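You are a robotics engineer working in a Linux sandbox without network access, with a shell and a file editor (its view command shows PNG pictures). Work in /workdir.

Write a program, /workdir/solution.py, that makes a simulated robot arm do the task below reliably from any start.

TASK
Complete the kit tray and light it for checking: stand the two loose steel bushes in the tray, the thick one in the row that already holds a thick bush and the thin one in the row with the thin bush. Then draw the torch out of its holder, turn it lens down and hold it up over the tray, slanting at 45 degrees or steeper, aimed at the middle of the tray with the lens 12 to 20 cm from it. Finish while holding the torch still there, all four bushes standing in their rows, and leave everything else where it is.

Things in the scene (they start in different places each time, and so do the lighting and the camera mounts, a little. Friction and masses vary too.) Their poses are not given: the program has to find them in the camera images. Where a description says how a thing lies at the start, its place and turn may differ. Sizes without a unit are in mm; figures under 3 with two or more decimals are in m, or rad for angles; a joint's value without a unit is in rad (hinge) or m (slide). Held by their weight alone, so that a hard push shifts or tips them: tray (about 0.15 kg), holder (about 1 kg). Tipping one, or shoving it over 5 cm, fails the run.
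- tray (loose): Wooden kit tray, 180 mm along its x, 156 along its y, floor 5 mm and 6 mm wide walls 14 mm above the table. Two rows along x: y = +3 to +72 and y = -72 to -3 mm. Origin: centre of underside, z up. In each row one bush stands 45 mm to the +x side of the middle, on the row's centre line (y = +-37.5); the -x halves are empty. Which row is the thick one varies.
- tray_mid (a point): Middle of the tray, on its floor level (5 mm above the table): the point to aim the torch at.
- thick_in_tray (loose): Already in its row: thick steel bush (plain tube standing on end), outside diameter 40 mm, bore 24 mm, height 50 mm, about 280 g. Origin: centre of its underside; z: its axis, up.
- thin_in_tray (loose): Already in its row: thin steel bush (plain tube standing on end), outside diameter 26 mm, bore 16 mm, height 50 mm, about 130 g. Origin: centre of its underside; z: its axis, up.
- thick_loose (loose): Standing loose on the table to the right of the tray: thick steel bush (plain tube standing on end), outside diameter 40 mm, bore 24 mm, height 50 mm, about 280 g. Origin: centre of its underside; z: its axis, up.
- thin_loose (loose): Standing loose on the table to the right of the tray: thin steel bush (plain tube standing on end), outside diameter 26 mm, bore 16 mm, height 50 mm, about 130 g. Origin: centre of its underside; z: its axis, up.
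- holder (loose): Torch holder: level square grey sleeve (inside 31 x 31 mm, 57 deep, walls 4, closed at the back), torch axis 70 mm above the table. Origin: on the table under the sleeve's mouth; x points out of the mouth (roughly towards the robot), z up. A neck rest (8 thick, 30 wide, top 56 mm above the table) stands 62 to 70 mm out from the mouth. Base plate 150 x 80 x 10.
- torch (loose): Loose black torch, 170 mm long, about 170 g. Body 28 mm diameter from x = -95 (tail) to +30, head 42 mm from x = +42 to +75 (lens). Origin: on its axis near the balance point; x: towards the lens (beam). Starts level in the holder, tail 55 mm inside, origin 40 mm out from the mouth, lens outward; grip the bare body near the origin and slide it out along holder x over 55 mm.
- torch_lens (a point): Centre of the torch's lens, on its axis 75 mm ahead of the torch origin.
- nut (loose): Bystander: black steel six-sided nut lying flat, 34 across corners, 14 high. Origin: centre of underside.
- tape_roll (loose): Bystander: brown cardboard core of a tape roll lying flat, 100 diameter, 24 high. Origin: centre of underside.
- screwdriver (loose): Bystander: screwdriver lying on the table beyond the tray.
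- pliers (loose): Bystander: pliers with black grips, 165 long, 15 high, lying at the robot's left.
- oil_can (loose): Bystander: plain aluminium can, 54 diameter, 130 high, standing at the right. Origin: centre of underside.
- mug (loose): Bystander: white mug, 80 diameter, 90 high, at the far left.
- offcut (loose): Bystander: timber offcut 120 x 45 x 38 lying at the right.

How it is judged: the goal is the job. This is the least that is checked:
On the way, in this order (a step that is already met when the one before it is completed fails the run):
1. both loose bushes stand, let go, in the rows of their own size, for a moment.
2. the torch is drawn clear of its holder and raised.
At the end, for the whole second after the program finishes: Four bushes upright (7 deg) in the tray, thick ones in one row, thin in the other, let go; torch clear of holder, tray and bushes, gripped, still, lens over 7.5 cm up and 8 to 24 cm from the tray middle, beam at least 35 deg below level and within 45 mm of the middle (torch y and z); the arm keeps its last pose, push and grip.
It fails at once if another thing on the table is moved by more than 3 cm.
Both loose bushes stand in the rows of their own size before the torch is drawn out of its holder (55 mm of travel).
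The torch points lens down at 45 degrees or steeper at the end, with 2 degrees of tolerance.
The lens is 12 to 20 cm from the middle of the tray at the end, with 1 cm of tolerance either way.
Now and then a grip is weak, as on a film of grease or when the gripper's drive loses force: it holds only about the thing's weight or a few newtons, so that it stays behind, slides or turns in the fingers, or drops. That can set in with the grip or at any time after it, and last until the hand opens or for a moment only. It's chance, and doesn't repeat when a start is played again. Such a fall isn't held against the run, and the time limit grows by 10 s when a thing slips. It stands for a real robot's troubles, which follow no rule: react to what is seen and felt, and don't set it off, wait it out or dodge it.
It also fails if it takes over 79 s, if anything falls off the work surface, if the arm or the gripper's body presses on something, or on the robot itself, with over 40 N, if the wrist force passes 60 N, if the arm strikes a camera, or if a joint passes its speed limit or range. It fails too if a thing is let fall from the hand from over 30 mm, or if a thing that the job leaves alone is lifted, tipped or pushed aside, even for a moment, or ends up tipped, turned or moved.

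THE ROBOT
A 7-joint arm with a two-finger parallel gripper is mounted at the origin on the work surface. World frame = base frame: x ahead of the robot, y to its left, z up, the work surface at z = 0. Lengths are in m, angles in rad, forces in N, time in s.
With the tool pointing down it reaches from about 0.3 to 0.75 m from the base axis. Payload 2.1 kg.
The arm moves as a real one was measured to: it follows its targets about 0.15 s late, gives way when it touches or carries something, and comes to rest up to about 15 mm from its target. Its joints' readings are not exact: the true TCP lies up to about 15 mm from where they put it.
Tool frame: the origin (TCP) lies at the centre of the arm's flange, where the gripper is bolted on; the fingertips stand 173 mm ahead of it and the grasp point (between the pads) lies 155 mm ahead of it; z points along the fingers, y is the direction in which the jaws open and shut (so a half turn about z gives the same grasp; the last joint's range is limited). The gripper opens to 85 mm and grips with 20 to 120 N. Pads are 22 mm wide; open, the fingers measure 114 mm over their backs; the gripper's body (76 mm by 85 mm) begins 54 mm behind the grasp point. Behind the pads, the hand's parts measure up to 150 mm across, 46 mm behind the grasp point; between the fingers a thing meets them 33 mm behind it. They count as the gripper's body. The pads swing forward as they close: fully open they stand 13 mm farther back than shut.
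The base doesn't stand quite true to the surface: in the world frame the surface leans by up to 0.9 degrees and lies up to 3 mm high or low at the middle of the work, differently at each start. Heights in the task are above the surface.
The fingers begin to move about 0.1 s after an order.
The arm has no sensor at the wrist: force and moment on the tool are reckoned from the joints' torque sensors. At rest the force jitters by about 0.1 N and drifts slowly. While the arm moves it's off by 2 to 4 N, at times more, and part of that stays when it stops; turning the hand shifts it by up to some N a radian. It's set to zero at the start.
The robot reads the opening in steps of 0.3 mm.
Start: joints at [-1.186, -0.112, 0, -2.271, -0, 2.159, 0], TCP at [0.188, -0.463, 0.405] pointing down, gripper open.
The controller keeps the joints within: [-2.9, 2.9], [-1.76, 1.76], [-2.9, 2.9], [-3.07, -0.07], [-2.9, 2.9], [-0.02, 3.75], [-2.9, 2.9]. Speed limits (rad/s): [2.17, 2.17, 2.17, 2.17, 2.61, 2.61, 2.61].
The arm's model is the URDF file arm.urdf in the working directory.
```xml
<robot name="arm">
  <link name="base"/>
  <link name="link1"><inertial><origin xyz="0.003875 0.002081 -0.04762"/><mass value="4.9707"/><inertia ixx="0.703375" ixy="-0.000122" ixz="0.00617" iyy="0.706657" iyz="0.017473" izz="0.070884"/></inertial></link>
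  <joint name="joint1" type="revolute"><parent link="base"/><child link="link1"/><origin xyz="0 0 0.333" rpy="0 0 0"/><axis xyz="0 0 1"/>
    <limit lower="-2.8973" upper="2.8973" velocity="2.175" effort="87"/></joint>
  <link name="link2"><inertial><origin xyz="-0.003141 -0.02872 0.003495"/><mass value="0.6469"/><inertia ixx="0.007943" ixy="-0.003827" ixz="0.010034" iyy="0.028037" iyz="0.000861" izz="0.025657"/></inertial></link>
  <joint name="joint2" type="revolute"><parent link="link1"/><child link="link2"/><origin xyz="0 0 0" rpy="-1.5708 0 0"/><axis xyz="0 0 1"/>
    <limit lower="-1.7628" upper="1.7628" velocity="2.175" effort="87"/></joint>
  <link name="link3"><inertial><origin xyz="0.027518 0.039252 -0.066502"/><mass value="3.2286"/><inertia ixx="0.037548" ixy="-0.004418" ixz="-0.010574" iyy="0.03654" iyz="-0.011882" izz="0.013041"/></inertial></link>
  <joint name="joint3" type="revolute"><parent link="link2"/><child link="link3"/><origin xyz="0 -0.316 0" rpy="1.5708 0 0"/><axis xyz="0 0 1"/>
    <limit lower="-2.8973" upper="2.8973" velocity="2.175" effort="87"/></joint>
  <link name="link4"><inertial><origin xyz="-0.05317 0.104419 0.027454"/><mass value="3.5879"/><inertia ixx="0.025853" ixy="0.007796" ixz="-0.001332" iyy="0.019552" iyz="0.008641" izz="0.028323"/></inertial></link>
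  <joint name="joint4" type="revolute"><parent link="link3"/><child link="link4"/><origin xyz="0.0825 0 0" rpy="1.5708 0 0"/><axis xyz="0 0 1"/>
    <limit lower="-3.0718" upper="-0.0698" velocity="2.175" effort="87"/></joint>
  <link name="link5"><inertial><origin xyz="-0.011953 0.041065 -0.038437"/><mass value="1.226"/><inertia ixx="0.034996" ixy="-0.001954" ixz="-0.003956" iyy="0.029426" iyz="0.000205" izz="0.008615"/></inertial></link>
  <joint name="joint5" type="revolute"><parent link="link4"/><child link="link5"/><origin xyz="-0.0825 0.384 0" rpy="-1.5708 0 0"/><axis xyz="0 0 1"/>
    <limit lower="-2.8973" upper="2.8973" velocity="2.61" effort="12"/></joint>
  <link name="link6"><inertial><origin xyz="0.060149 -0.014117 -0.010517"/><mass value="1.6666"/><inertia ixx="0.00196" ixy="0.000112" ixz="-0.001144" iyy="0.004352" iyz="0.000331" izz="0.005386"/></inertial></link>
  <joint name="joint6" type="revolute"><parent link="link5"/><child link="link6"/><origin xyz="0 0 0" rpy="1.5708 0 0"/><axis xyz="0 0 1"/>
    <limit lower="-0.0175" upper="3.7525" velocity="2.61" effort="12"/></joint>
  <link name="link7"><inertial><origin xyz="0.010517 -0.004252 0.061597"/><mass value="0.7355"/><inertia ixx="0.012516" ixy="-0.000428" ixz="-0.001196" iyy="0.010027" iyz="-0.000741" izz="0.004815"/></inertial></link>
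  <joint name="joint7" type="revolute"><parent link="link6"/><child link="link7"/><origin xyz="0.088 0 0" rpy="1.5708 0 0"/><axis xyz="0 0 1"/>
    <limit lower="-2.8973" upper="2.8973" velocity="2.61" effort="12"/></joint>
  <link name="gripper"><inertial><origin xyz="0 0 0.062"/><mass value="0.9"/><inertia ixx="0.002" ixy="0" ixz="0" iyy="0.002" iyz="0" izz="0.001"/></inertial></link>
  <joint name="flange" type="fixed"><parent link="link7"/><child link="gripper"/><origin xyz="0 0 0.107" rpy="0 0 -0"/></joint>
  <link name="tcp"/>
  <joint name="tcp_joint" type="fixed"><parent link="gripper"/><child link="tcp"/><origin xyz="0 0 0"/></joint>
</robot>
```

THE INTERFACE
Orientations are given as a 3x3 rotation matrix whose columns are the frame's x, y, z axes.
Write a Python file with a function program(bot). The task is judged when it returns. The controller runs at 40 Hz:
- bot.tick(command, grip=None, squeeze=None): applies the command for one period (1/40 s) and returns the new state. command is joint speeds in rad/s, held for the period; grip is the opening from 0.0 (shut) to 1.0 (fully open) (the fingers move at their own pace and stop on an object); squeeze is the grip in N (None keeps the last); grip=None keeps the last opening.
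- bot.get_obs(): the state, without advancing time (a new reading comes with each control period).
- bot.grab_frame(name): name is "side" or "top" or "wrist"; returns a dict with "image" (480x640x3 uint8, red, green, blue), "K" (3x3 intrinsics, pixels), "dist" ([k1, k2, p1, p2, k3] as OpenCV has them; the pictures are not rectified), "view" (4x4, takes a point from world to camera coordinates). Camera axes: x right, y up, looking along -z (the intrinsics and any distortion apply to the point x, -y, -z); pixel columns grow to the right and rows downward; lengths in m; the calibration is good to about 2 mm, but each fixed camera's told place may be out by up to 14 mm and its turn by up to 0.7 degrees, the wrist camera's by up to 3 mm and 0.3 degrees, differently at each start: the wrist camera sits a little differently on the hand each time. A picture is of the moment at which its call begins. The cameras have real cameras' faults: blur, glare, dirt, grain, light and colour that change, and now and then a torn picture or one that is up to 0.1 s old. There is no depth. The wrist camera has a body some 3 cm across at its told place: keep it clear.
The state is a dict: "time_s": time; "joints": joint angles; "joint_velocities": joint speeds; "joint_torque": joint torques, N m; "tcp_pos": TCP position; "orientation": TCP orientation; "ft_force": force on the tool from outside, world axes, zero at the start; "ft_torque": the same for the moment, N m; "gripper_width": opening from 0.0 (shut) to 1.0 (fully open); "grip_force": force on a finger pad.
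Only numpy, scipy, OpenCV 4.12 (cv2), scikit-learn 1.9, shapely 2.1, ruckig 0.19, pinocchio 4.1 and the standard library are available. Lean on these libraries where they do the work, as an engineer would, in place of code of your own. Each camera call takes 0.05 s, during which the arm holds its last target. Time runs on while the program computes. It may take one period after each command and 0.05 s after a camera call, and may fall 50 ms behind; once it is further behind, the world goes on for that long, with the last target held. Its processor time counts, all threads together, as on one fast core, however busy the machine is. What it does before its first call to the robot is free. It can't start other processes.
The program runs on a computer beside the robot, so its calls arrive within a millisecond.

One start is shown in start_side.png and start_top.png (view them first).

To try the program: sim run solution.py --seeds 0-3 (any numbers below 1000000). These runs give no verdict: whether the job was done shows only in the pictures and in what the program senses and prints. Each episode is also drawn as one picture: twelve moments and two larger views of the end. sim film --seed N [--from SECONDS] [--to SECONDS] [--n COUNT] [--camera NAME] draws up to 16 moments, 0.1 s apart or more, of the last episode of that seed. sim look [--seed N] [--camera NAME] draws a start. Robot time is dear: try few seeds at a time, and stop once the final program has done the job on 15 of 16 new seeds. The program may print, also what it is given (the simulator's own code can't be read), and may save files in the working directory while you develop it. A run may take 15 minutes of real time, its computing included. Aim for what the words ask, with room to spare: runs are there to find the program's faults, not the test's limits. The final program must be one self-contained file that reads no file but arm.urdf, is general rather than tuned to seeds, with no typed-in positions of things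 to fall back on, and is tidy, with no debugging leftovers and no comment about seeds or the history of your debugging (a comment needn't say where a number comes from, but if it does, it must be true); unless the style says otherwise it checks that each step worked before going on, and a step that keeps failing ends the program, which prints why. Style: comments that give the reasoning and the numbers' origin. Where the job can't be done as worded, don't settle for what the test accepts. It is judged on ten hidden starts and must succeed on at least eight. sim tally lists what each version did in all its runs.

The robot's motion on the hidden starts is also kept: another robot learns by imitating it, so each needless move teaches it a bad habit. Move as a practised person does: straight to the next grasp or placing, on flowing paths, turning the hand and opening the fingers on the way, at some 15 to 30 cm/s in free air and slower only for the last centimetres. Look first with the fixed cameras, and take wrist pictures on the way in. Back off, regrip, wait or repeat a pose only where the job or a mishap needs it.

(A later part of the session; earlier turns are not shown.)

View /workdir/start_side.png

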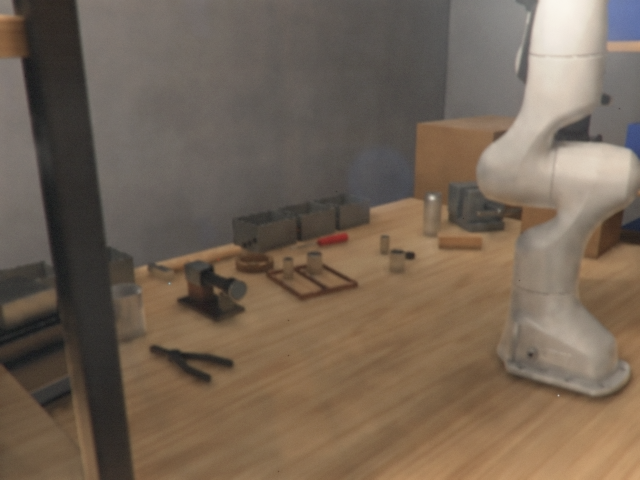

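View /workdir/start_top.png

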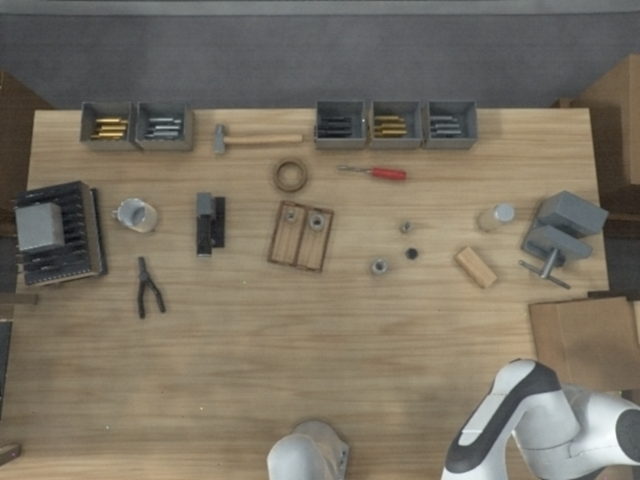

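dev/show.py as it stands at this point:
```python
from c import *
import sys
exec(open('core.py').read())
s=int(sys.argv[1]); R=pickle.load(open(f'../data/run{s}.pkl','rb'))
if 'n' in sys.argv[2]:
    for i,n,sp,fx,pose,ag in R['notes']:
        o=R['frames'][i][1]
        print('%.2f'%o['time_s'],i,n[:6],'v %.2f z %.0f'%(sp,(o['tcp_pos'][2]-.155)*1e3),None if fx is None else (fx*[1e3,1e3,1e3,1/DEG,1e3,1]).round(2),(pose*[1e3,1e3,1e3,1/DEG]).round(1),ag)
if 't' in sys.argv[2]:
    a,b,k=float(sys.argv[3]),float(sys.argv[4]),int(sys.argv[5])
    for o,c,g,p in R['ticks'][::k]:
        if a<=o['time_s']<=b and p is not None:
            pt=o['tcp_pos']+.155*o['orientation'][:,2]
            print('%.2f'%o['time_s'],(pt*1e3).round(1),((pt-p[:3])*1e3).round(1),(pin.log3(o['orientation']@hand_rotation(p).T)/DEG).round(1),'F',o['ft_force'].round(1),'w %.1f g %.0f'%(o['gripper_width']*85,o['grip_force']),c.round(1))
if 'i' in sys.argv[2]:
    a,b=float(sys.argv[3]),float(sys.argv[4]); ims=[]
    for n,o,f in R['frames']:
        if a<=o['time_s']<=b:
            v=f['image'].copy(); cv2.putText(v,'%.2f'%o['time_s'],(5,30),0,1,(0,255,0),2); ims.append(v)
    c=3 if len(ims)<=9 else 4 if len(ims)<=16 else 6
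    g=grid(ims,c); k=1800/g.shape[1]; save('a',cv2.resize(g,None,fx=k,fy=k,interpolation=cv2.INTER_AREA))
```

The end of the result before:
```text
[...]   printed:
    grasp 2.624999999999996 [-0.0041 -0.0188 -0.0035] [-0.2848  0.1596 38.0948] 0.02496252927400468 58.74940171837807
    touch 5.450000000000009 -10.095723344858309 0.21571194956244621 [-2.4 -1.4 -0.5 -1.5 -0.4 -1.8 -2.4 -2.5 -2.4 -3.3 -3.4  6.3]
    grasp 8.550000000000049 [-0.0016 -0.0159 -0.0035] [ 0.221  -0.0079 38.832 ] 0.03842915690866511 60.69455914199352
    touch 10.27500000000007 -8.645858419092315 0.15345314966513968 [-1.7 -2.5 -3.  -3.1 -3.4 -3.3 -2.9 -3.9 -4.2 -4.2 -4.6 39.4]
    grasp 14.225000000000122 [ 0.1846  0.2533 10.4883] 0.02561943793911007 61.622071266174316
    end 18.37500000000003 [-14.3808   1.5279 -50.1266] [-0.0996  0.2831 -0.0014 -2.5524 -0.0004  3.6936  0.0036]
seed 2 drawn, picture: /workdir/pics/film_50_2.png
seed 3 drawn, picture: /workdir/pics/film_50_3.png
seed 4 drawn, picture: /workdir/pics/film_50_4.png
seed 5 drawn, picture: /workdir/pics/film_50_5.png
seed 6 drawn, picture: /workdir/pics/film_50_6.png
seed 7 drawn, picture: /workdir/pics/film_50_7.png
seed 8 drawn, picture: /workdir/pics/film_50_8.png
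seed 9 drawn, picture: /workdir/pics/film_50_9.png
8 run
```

```bash
cd /workdir/dev; for s in 2 5 9; do python3 show.py $s n | grep -v holder |cut -c1-110; done; python3 show.py 2 t 4.6 5.9 2 | cut -c1-100;  python3 show.py 3 t 6.2 6.9 1 | cut -c1-100; python3 show.py 5 i 9.5 12.2
```

View /tmp/a.png

```text
1.89 4 <lambd v 0.30 z 159 [ 366.53 -305.66   -0.79    0.     12.31    0.84] [ 366.5 -305.7   -0.8    0. ] 1
2.04 5 <lambd v 0.23 z 135 [ 367.45 -306.61   -3.33    0.      8.81    0.87] [ 367.2 -306.4   -2.7    0. ] 2
2.19 6 <lambd v 0.16 z 113 [ 368.56 -307.44   -6.61    0.      6.11    0.85] [ 368.1 -307.1   -5.4    0. ] 3
2.34 7 <lambd v 0.14 z 92 [ 369.11 -306.92   -5.69   -0.      5.01    0.8 ] [ 368.7 -307.    -5.5   -0. ] 4
2.49 8 <lambd v 0.08 z 74 [ 369.84 -307.12   -6.94   -0.      3.56    0.63] [ 369.4 -307.1   -6.4   -0. ] 5
2.64 9 <lambd v 0.01 z 68 [ 370.05 -307.59   -8.45   -0.      2.42    0.46] [ 369.8 -307.4   -7.7   -0. ] 6
2.79 10 <lambd v 0.01 z 68 [ 369.79 -307.4    -8.41   -0.      2.55    0.48] [ 369.8 -307.4   -8.    -0. ] 7
3.89 12 tray_o v 0.10 z 40 [ 480.48 -125.08   -7.22  -12.79   17.72    0.53] [ 480.5 -125.1   -7.2  -12.8] 1
4.07 13 tray_o v 0.09 z 59 [ 477.55 -125.72   -6.12  -12.87   17.24    0.54] [ 479.  -125.4   -6.6  -12.8] 2
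4.24 14 tray_o v 0.15 z 65 [ 480.49 -129.     -6.31  -13.     17.49    0.6 ] [ 479.5 -126.6   -6.5  -12.9] 3
4.42 15 tray_o v 0.24 z 64 [ 479.9  -131.67   -0.21  -13.44    8.79    0.6 ] [ 479.8 -130.3   -2.   -13.3] 4
4.59 16 tray_o v 0.24 z 64 [ 481.11 -131.39    0.01  -13.57   10.41    0.53] [ 480.2 -130.6   -1.4  -13.4] 5
4.77 17 tray_o v 0.25 z 64 [ 482.52 -129.84   -0.    -13.57    7.63    0.6 ] [ 481.2 -130.3   -0.8  -13.5] 6
4.94 18 tray_o v 0.23 z 64 [ 482.65 -135.47   -2.29  -13.59    7.6     0.53] [ 481.6 -131.9   -1.2  -13.5] 7
5.12 19 tray_o v 0.14 z 64 [ 483.97 -128.49    1.48  -13.62    4.85    0.53] [ 482.9 -130.     0.2  -13.6] 8
5.29 20 tray_o v 0.09 z 60 [ 484.24 -127.38    2.28  -13.61    3.66    0.5 ] [ 483.6 -128.6    1.4  -13.6] 9
6.92 21 <lambd v 0.26 z 129 [ 616.57 -272.62    1.55   -0.     18.74    0.94] [ 616.6 -272.6    1.5   -0. ] 1
7.07 22 <lambd v 0.20 z 129 [ 616.08 -277.17   -2.08   -0.     11.22    0.89] [ 616.2 -276.4   -1.4   -0. ] 2
7.22 23 <lambd v 0.17 z 117 [ 615.7  -279.88   -9.27   -0.      7.95    0.86] [ 615.8 -278.8   -6.9   -0. ] 3
7.37 24 <lambd v 0.15 z 96 [ 615.35 -280.89  -12.05   -0.      6.22    0.55] [ 615.5 -280.   -10.    -0. ] 4
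7.52 25 <lambd v 0.11 z 76 [ 615.27 -280.78  -12.23   -0.      5.68    0.68] [ 615.4 -280.4  -11.    -0. ] 5
7.67 26 <lambd v 0.04 z 65 [ 615.15 -280.13   -9.87   -0.      4.03    0.52] [ 615.3 -280.2  -10.4   -0. ] 6
7.82 27 <lambd v 0.00 z 62 [ 615.07 -279.96   -9.02   -0.      3.22    0.49] [ 615.2 -280.1   -9.7   -0. ] 7
7.97 28 <lambd v 0.04 z 60 [ 614.97 -279.93   -9.27   -0.      3.99    0.5 ] [ 615.1 -280.1   -9.6   -0. ] 8
8.89 30 tray_o v 0.06 z 32 None [ 483.6 -128.6    1.4  -13.6] 9
9.07 31 tray_o v 0.17 z 54 None [ 483.6 -128.6    1.4  -13.6] 9
9.24 32 tray_o v 0.20 z 83 [ 488.92 -135.77    3.05  -13.89   16.7     0.59] [ 483.7 -128.6    1.4  -13.6] 10
9.42 33 tray_o v 0.24 z 99 [ 488.01 -134.12    3.93  -14.03    9.4     0.53] [ 483.8 -128.8    1.5  -13.6] 11
9.59 34 tray_o v 0.26 z 99 [ 485.49 -133.62    1.7   -12.9     6.54    0.48] [ 484.  -129.2    1.5  -13.5] 12
9.77 35 tray_o v 0.25 z 98 [ 485.46 -133.2     0.75  -12.66    4.65    0.58] [ 484.2 -130.     1.3  -13.4] 13
9.94 36 tray_o v 0.22 z 96 [ 486.69 -131.68    2.62  -12.77    4.19    0.56] [ 484.8 -130.3    1.6  -13.2] 14
10.12 37 tray_o v 0.15 z 80 [ 490.89 -132.41    0.99  -12.86    3.41    0.5 ] [ 486.5 -130.9    1.4  -13.1] 15
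10.29 38 tray_o v 0.09 z 61 [ 491.36 -131.54   -0.2   -12.86    2.29    0.43] [ 488.8 -131.2    0.7  -13. ] 16
1.83 4 <lambd v 0.30 z 163 None [ 424.5 -417.     0.     0. ] 0
1.98 5 <lambd v 0.24 z 140 [ 434.9  -438.     -8.8     0.      9.53    0.9 ] [ 434.9 -438.    -8.8    0. ] 1
2.13 6 <lambd v 0.17 z 118 [ 435.77 -438.93  -11.64    0.      7.05    0.8 ] [ 435.5 -438.7  -10.8    0. ] 2
2.28 7 <lambd v 0.16 z 96 [ 437.94 -440.19  -14.56    0.      5.64    0.56] [ 436.9 -439.6  -13.     0. ] 3
2.43 8 <lambd v 0.14 z 74 [ 438.06 -440.59  -15.3     0.      4.29    0.58] [ 437.6 -440.1  -14.3    0. ] 4
2.58 9 <lambd v 0.05 z 62 [ 437.01 -439.48  -13.39   -0.      2.63    0.57] [ 437.2 -439.7  -13.7   -0. ] 5
2.73 10 <lambd v 0.04 z 56 [ 436.65 -438.87  -12.58   -0.      2.47    0.61] [ 436.9 -439.3  -13.2   -0. ] 6
3.83 12 tray_o v 0.11 z 39 None [509.7 -43.  -13.2  -9.4] 0
4.01 13 tray_o v 0.07 z 57 None [509.7 -43.  -13.2  -9.4] 0
4.18 14 tray_o v 0.15 z 61 None [509.7 -43.  -13.2  -9.4] 0
4.36 15 tray_o v 0.25 z 59 None [509.7 -43.  -13.2  -9.4] 0
4.53 16 tray_o v 0.25 z 59 None [509.7 -43.  -13.2  -9.4] 0
4.71 17 tray_o v 0.25 z 60 None [509.7 -43.  -13.2  -9.4] 0
4.88 18 tray_o v 0.26 z 60 [517.35 -26.23 -12.54  -8.12   8.51   0.72] [517.4 -26.2 -12.5  -8.1] 1
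5.06 19 tray_o v 0.25 z 60 [503.22 -30.4   -3.35  -8.04   6.33   0.65] [503.2 -30.4  -3.3  -8. ] 1
5.23 20 tray_o v 0.25 z 60 [503.11 -30.11   0.64  -7.09   7.54   0.72] [503.2 -30.3  -1.9  -7.7] 2
5.41 21 tray_o v 0.25 z 60 [502.09 -30.75   4.23  -8.53   8.28   0.7 ] [502.9 -30.4  -0.5  -7.9] 3
5.58 22 tray_o v 0.25 z 60 [504.5  -26.92  -0.21  -7.11   6.13   0.74] [503.5 -29.2  -0.4  -7.6] 4
5.76 23 tray_o v 0.22 z 60 [505.17 -25.19  -1.02  -7.05   5.75   0.62] [504.  -28.   -0.6  -7.4] 5
5.93 24 tray_o v 0.12 z 60 [505.45 -26.34  -1.5   -7.02   3.99   0.53] [504.7 -27.2  -1.   -7.2] 6
6.11 25 tray_o v 0.06 z 57 [513.86 -26.29  -0.93  -6.97   3.36   0.42] [504.7 -27.2  -1.   -7.2] 6
8.18 26 <lambd v 0.25 z 128 [ 701.23 -191.49   -5.63   -0.     13.94    0.95] [ 701.2 -191.5   -5.6   -0. ] 1
8.33 27 <lambd v 0.19 z 125 [ 699.45 -190.95   -5.15   -0.     10.27    0.92] [ 700.  -191.1   -5.3   -0. ] 2
8.48 28 <lambd v 0.19 z 110 [ 698.98 -190.9    -5.36   -0.      7.63    0.87] [ 699.3 -191.    -5.3   -0. ] 3
8.63 29 <lambd v 0.14 z 89 [ 700.23 -191.41   -8.46   -0.      6.42    0.75] [ 699.8 -191.2   -6.9   -0. ] 4
8.78 30 <lambd v 0.07 z 73 [ 702.74 -193.43  -14.68   -0.      4.88    0.51] [ 701.4 -192.4  -11.1   -0. ] 5
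8.93 31 <lambd v 0.02 z 67 [ 703.28 -193.48  -15.28   -0.      3.94    0.58] [ 702.3 -192.9  -13.2   -0. ] 6
9.08 32 <lambd v 0.02 z 65 [ 703.16 -193.33  -15.02   -0.      3.43    0.56] [ 702.7 -193.1  -14.    -0. ] 7
9.23 33 <lambd v 0.09 z 57 [ 702.4  -192.77  -13.13   -0.      4.35    0.55] [ 702.6 -193.1  -13.8   -0. ] 8
10.13 35 tray_o v 0.06 z 27 None [504.7 -27.2  -1.   -7.2] 6
10.31 36 tray_o v 0.17 z 49 None [504.7 -27.2  -1.   -7.2] 6
10.48 37 tray_o v 0.21 z 79 None [504.7 -27.2  -1.   -7.2] 6
10.66 38 tray_o v 0.24 z 97 [508.13 -32.11   1.62  -7.69   8.41   0.68] [508.7 -27.   -0.9  -7.1] 8
10.83 39 tray_o v 0.28 z 94 [507.92 -32.73   3.23  -6.77   6.32   0.64] [508.7 -27.3  -0.7  -7.1] 9
11.01 40 tray_o v 0.23 z 91 [508.63 -31.64   3.53  -6.73   5.3    0.64] [508.7 -27.7  -0.3  -7.1] 10
11.18 41 tray_o v 0.25 z 95 [510.35 -30.62   3.44  -6.79   5.26   0.62] [508.8 -28.    0.1  -7.1] 11
11.36 42 tray_o v 0.24 z 94 [508.83 -29.1    3.65  -7.08   5.4    0.59] [508.8 -28.    0.3  -7.1] 12
11.53 43 tray_o v 0.16 z 88 [505.41 -27.43   3.68  -6.94   4.28   0.59] [508.4 -28.    0.8  -7. ] 13
11.71 44 tray_o v 0.11 z 70 [506.74 -22.96  -1.49  -8.28   5.69   0.35] [508.3 -27.7   0.6  -7.1] 14
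11.88 45 tray_o v 0.08 z 52 None [508.3 -27.7   0.6  -7.1] 14
1.79 4 <lambd v 0.26 z 162 None [ 357.5 -408.5    0.     0. ] 0
1.94 5 <lambd v 0.21 z 140 [ 352.05 -427.55   -2.87    0.     10.82    0.94] [ 352.1 -427.5   -2.9    0. ] 1
2.09 6 <lambd v 0.16 z 118 [ 351.72 -428.05   -3.26    0.      7.79    0.86] [ 351.8 -427.9   -3.2    0. ] 2
2.24 7 <lambd v 0.16 z 95 [ 353.19 -428.14   -4.33    0.      6.15    0.73] [ 352.6 -428.    -3.9    0. ] 3
2.39 8 <lambd v 0.11 z 77 [ 352.82 -427.42   -2.44    0.      5.05    0.71] [ 352.7 -427.7   -3.1    0. ] 4
2.54 9 <lambd v 0.03 z 69 [ 353.47 -427.02   -2.97   -0.      3.35    0.55] [ 353.2 -427.3   -3.    -0. ] 5
2.69 10 <lambd v 0.00 z 69 [ 353.58 -427.47   -4.28   -0.      3.34    0.46] [ 353.4 -427.3   -3.5   -0. ] 6
3.87 12 tray_o v 0.11 z 49 None [525.2 -56.5  -3.5   9.4] 0
4.04 13 tray_o v 0.07 z 66 None [525.2 -56.5  -3.5   9.4] 0
4.22 14 tray_o v 0.15 z 69 None [525.2 -56.5  -3.5   9.4] 0
4.39 15 tray_o v 0.23 z 68 None [525.2 -56.5  -3.5   9.4] 0
4.57 16 tray_o v 0.25 z 68 None [525.2 -56.5  -3.5   9.4] 0
4.74 17 tray_o v 0.25 z 69 None [525.2 -56.5  -3.5   9.4] 0
4.92 18 tray_o v 0.25 z 69 None [525.2 -56.5  -3.5   9.4] 0
5.09 19 tray_o v 0.25 z 69 [511.16 -53.47  -2.41  10.19  15.44   0.56] [511.2 -53.5  -2.4  10.2] 1
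5.27 20 tray_o v 0.25 z 68 [512.88 -52.55  -2.07  10.6   18.63   0.59] [511.8 -53.1  -2.3  10.3] 2
5.44 21 tray_o v 0.25 z 68 [514.55 -51.73  -0.96  10.49  11.67   0.65] [513.4 -52.3  -1.5  10.4] 3
5.62 22 tray_o v 0.23 z 69 [515.41 -51.22   1.63  10.47   7.64   0.63] [514.8 -51.6   0.6  10.5] 4
5.79 23 tray_o v 0.14 z 69 [522.26 -49.79   2.59  10.16   6.49   0.44] [518.7 -50.6   1.7  10.3] 5
5.97 24 tray_o v 0.10 z 66 [529.15 -48.09   2.4    9.62   4.38   0.41] [525.3 -49.    2.1   9.9] 6
7.77 25 <lambd v 0.26 z 129 [ 589.65 -216.49    0.52   -0.     17.16    0.9 ] [ 589.6 -216.5    0.5   -0. ] 1
7.92 26 <lambd v 0.19 z 128 [ 590.25 -216.72   -0.88   -0.      7.7     0.95] [ 590.2 -216.7   -0.8   -0. ] 2
8.07 27 <lambd v 0.15 z 114 [ 589.48 -216.64   -1.64   -0.      5.5     0.88] [ 589.7 -216.7   -1.4   -0. ] 3
8.22 28 <lambd v 0.14 z 94 [ 590.46 -216.51   -2.85   -0.      4.22    0.64] [ 590.2 -216.6   -2.3   -0. ] 4
8.37 29 <lambd v 0.08 z 77 [ 590.48 -216.65   -2.5    -0.      3.22    0.66] [ 590.3 -216.6   -2.4   -0. ] 5
8.52 30 <lambd v 0.01 z 71 [ 591.12 -217.     -3.84   -0.      2.32    0.54] [ 590.8 -216.9   -3.3   -0. ] 6
8.67 31 <lambd v 0.01 z 71 [ 590.97 -216.93   -3.83   -0.      2.36    0.55] [ 590.9 -216.9   -3.5   -0. ] 7
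9.72 33 tray_o v 0.08 z 41 [514.17 -54.89   0.99  10.89  17.2    0.41] [525.2 -49.1   2.1   9.9] 7
9.89 34 tray_o v 0.12 z 62 [518.43 -55.16   2.    10.77  18.52   0.43] [525.1 -49.1   2.1   9.9] 8
10.07 35 tray_o v 0.17 z 74 [520.77 -55.48   1.13  10.49   7.98   0.48] [524.7 -49.7   2.    9.9] 9
10.24 36 tray_o v 0.23 z 74 [525.61 -55.93   3.17  10.34   7.86   0.51] [524.8 -50.3   2.1  10. ] 10
10.42 37 tray_o v 0.24 z 74 [517.6  -55.46  -0.21  11.01   4.48   0.63] [522.5 -51.9   1.4  10.3] 11
10.59 38 tray_o v 0.18 z 74 [518.56 -54.93   1.72  10.32   4.09   0.57] [521.3 -52.8   1.5  10.3] 12
10.77 39 tray_o v 0.10 z 69 [520.73 -52.85   6.05  11.17   2.76   0.54] [521.  -52.8   3.7  10.7] 13
4.67 [ 405.6 -198.9   64. ] [-0.2 -0.6  0.2] [0.1 0.1 0.5] F [-0.5 -1.1 -2.2] w 38.4 g 60 [ 1.2 -0.1
4.72 [ 408.6 -186.3   64. ] [-0.3 -0.4  0.2] [0.1 0.1 0.4] F [ 0.9  2.7 -2.3] w 38.4 g 60 [ 0.6 -0. 
4.77 [ 411.5 -174.2   64. ] [-0.6 -0.7  0.2] [0.1 0.1 0.4] F [ 1.2 -0.9 -3.2] w 38.4 g 60 [ 1.1  0. 
4.87 [ 417.6 -149.1   64. ] [-0.8 -0.3  0.2] [0.1 0.2 0.3] F [ 0.6  0.7 -2.6] w 38.4 g 60 [ 0.4  0.1
4.92 [ 420.7 -136.8   64.1] [-0.6 -0.1  0.2] [0.1 0.2 0.3] F [-0.   0.3 -2.4] w 38.4 g 60 [ 0.4  0.2
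5.02 [ 426.7 -115.2   64.1] [-0.7 -0.4  0.2] [0.1 0.3 0.3] F [ 0.2  1.4 -2.5] w 38.4 g 60 [ 0.6 -0.1
5.07 [ 429.1 -106.    64.1] [-1.2 -0.1  0.2] [0.1 0.3 0.3] F [ 0.8  2.2 -2.1] w 38.4 g 60 [0.2 0.3 0
5.12 [430.8 -98.6  64.1] [-1.9 -0.2  0.2] [0.1 0.3 0.3] F [-0.7  1.3 -3.2] w 38.4 g 60 [0.3 0.9 0.1 
5.22 [433.5 -87.5  63.3] [-2.6 -0.2  3. ] [0.  0.2 0.2] F [-0.8  0.2 -1.3] w 38.4 g 60 [ 0.   0.5  0
5.27 [435.1 -83.9  61.6] [-2.6 -0.1  1.3] [0.  0.1 0.1] F [-0.8  1.  -1.5] w 38.4 g 60 [-0.   0.3  0
5.37 [440.8 -81.2  54.7] [-1.3 -0.1  2.6] [-0.  -0.2  0.1] F [-1.1  3.3 -0.5] w 38.4 g 60 [-0.1  0.3
5.42 [444.1 -81.5  49.7] [-0.4 -0.2  7.9] [-0.1 -0.4 -0. ] F [-0.5  2.8 -0.7] w 38.4 g 60 [-0.1  0.1
5.47 [446.5 -82.   44.3] [ 0.  -0.   2.5] [-0.1 -0.4 -0.2] F [ 0.3 -0.4 -1.5] w 38.4 g 60 [ 0.1  0. 
5.52 [447.7 -82.2  38.8] [0.2 0.5 1.7] [-0.1 -0.3 -0.3] F [-0.2  1.8  0.3] w 41.1 g 0 [-0.  -0.1 -0.
5.57 [448.1 -82.3  34.1] [0.2 0.7 0.7] [-0.  -0.2 -0.4] F [0.6 2.  0.7] w 48.0 g 0 [ 0.  -0.2 -0.  -
5.62 [448.4 -82.   31.2] [0.5 1.  0.7] [-0.  -0.2 -0.4] F [-0.4  5.5  7.7] w 55.2 g 4 [-0.  -0.5 -0.
5.67 [448.8 -81.8  31. ] [0.8 1.2 0.6] [-0.  -0.2 -0.4] F [-1.  -0.2  1.4] w 57.8 g 5 [-0.  -0.4 -0.
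5.72 [449.3 -82.3  31.9] [1.3 0.7 0.6] [-0.1 -0.3 -0.4] F [0.4 0.  0.2] w 58.1 g 0 [-0.  -0.4  0.  -
5.77 [450.2 -82.5  33.8] [2.2 0.5 0. ] [-0.1 -0.5 -0.4] F [ 0.1  0.6 -0.3] w 58.1 g 0 [-0.  -0.5  0.
5.82 [450.5 -82.5  37. ] [ 2.5  0.5 -1. ] [-0.1 -0.5 -0.4] F [-0.4  0.7 -1.5] w 58.1 g 0 [-0.  -0.4 
5.87 [450.4 -82.5  41.8] [ 2.5  0.5 -1.9] [-0.1 -0.4 -0.4] F [-0.2 -0.2 -1.9] w 58.1 g 0 [-0.  -0.4 
6.21 [507.7 -26.6  65.6] [-0.3 -0.  -0.1] [0.  0.1 0.1] F [-2.4 -2.2 -4.6] w 38.1 g 61 [ 0.6 -0.1  0
6.28 [506.1  -9.6  65.5] [-0.5 -0.4 -0.2] [0.  0.1 0.1] F [-1.1 -2.4 -4. ] w 38.1 g 61 [ 0.6  0.2  0
6.31 [505.6  -4.4  65.4] [-0.6 -0.3 -0.2] [0.  0.2 0. ] F [-2.6  1.2 -4.7] w 38.1 g 61 [ 0.2  0.1  0
6.33 [505.    0.3  65.4] [-0.8 -0.4 -0.3] [0.  0.2 0.1] F [-2.5  0.6 -5.1] w 38.1 g 61 [ 0.2  0.2  0
6.36 [504.5   4.6  65.4] [-1.  -0.5 -0.3] [0.  0.2 0.1] F [-2.3 -0.5 -5.2] w 38.1 g 61 [ 0.2  0.3  0
6.38 [504.2   8.4  65.3] [-1.1 -0.7 -0.3] [0.  0.2 0.1] F [-1.1 -0.3 -4.4] w 38.1 g 61 [ 0.2  0.6  0
6.46 [503.3  17.9  64.9] [-1.2 -0.8 -0.1] [0.  0.3 0. ] F [-1.  -0.2 -2.8] w 38.1 g 61 [ 0.1  0.7  0
6.48 [503.2  20.4  64.5] [-1.1 -0.7  2.4] [0.  0.2 0. ] F [-2.4 -0.2 -4.1] w 38.1 g 61 [0.  0.3 0.  
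6.51 [502.9  22.6  64. ] [-1.1 -0.6  1.8] [0.  0.2 0. ] F [-2.   0.2 -2.9] w 38.1 g 61 [0.  0.2 0.  
6.53 [502.7  24.3  63.2] [-1.  -0.5  1. ] [0.  0.1 0. ] F [-2.6  0.7 -1.2] w 38.1 g 61 [-0.   0.3  0
6.56 [502.6  25.6  62. ] [-0.9 -0.4  1.5] [0.  0.1 0. ] F [-2.7 -0.2 -2. ] w 38.1 g 61 [-0.   0.7  0
6.63 [502.5  27.7  56.2] [-0.2 -0.   2.6] [ 0.  -0.1  0. ] F [-2.5  0.8 -2.7] w 38.1 g 61 [-0.   0.4
6.66 [502.6  27.9  53.5] [-0.   0.1  8.2] [ 0.  -0.2  0.1] F [-2.5 -0.8 -2.5] w 38.1 g 61 [-0.1  0.3
6.68 [502.7  28.   50.7] [0.1 0.1 5.4] [ 0.  -0.2  0.1] F [-3.5 -0.5 -3.8] w 38.1 g 61 [-0.   0.2  0
6.71 [502.6  28.   47.7] [-0.   0.   2.4] [ 0.  -0.2  0.1] F [-1.3 -0.1 -3.4] w 38.1 g 61 [-0.   0.2
6.73 [502.4  27.9  44.6] [-0.2  0.   2.2] [ 0.  -0.2  0.1] F [-2.7 -0.4 -2.9] w 38.1 g 61 [-0.   0.1
6.81 [501.6  27.9  35.5] [-1.  -0.   1.1] [ 0.  -0.2  0.1] F [-3.1 -0.5 -3.6] w 38.1 g 61 [ 0.2  0.2
6.83 [501.6  27.9  33.1] [-1.  -0.   4.9] [ 0.  -0.2  0.1] F [-34.4  -0.9 107.2] w 38.1 g 75 [ 0.   
6.86 [502.8  28.   33.9] [0.2 0.  5.7] [ 0.  -0.4  0.1] F [-1.5 -0.4 -2.4] w 38.1 g 61 [ 0.  -0.  -0
6.88 [503.8  28.   34.3] [ 1.  -0.   6.1] [ 0.1 -0.6  0.1] F [-1.4 -0.7 -3.3] w 38.1 g 61 [ 0.  -0.
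```

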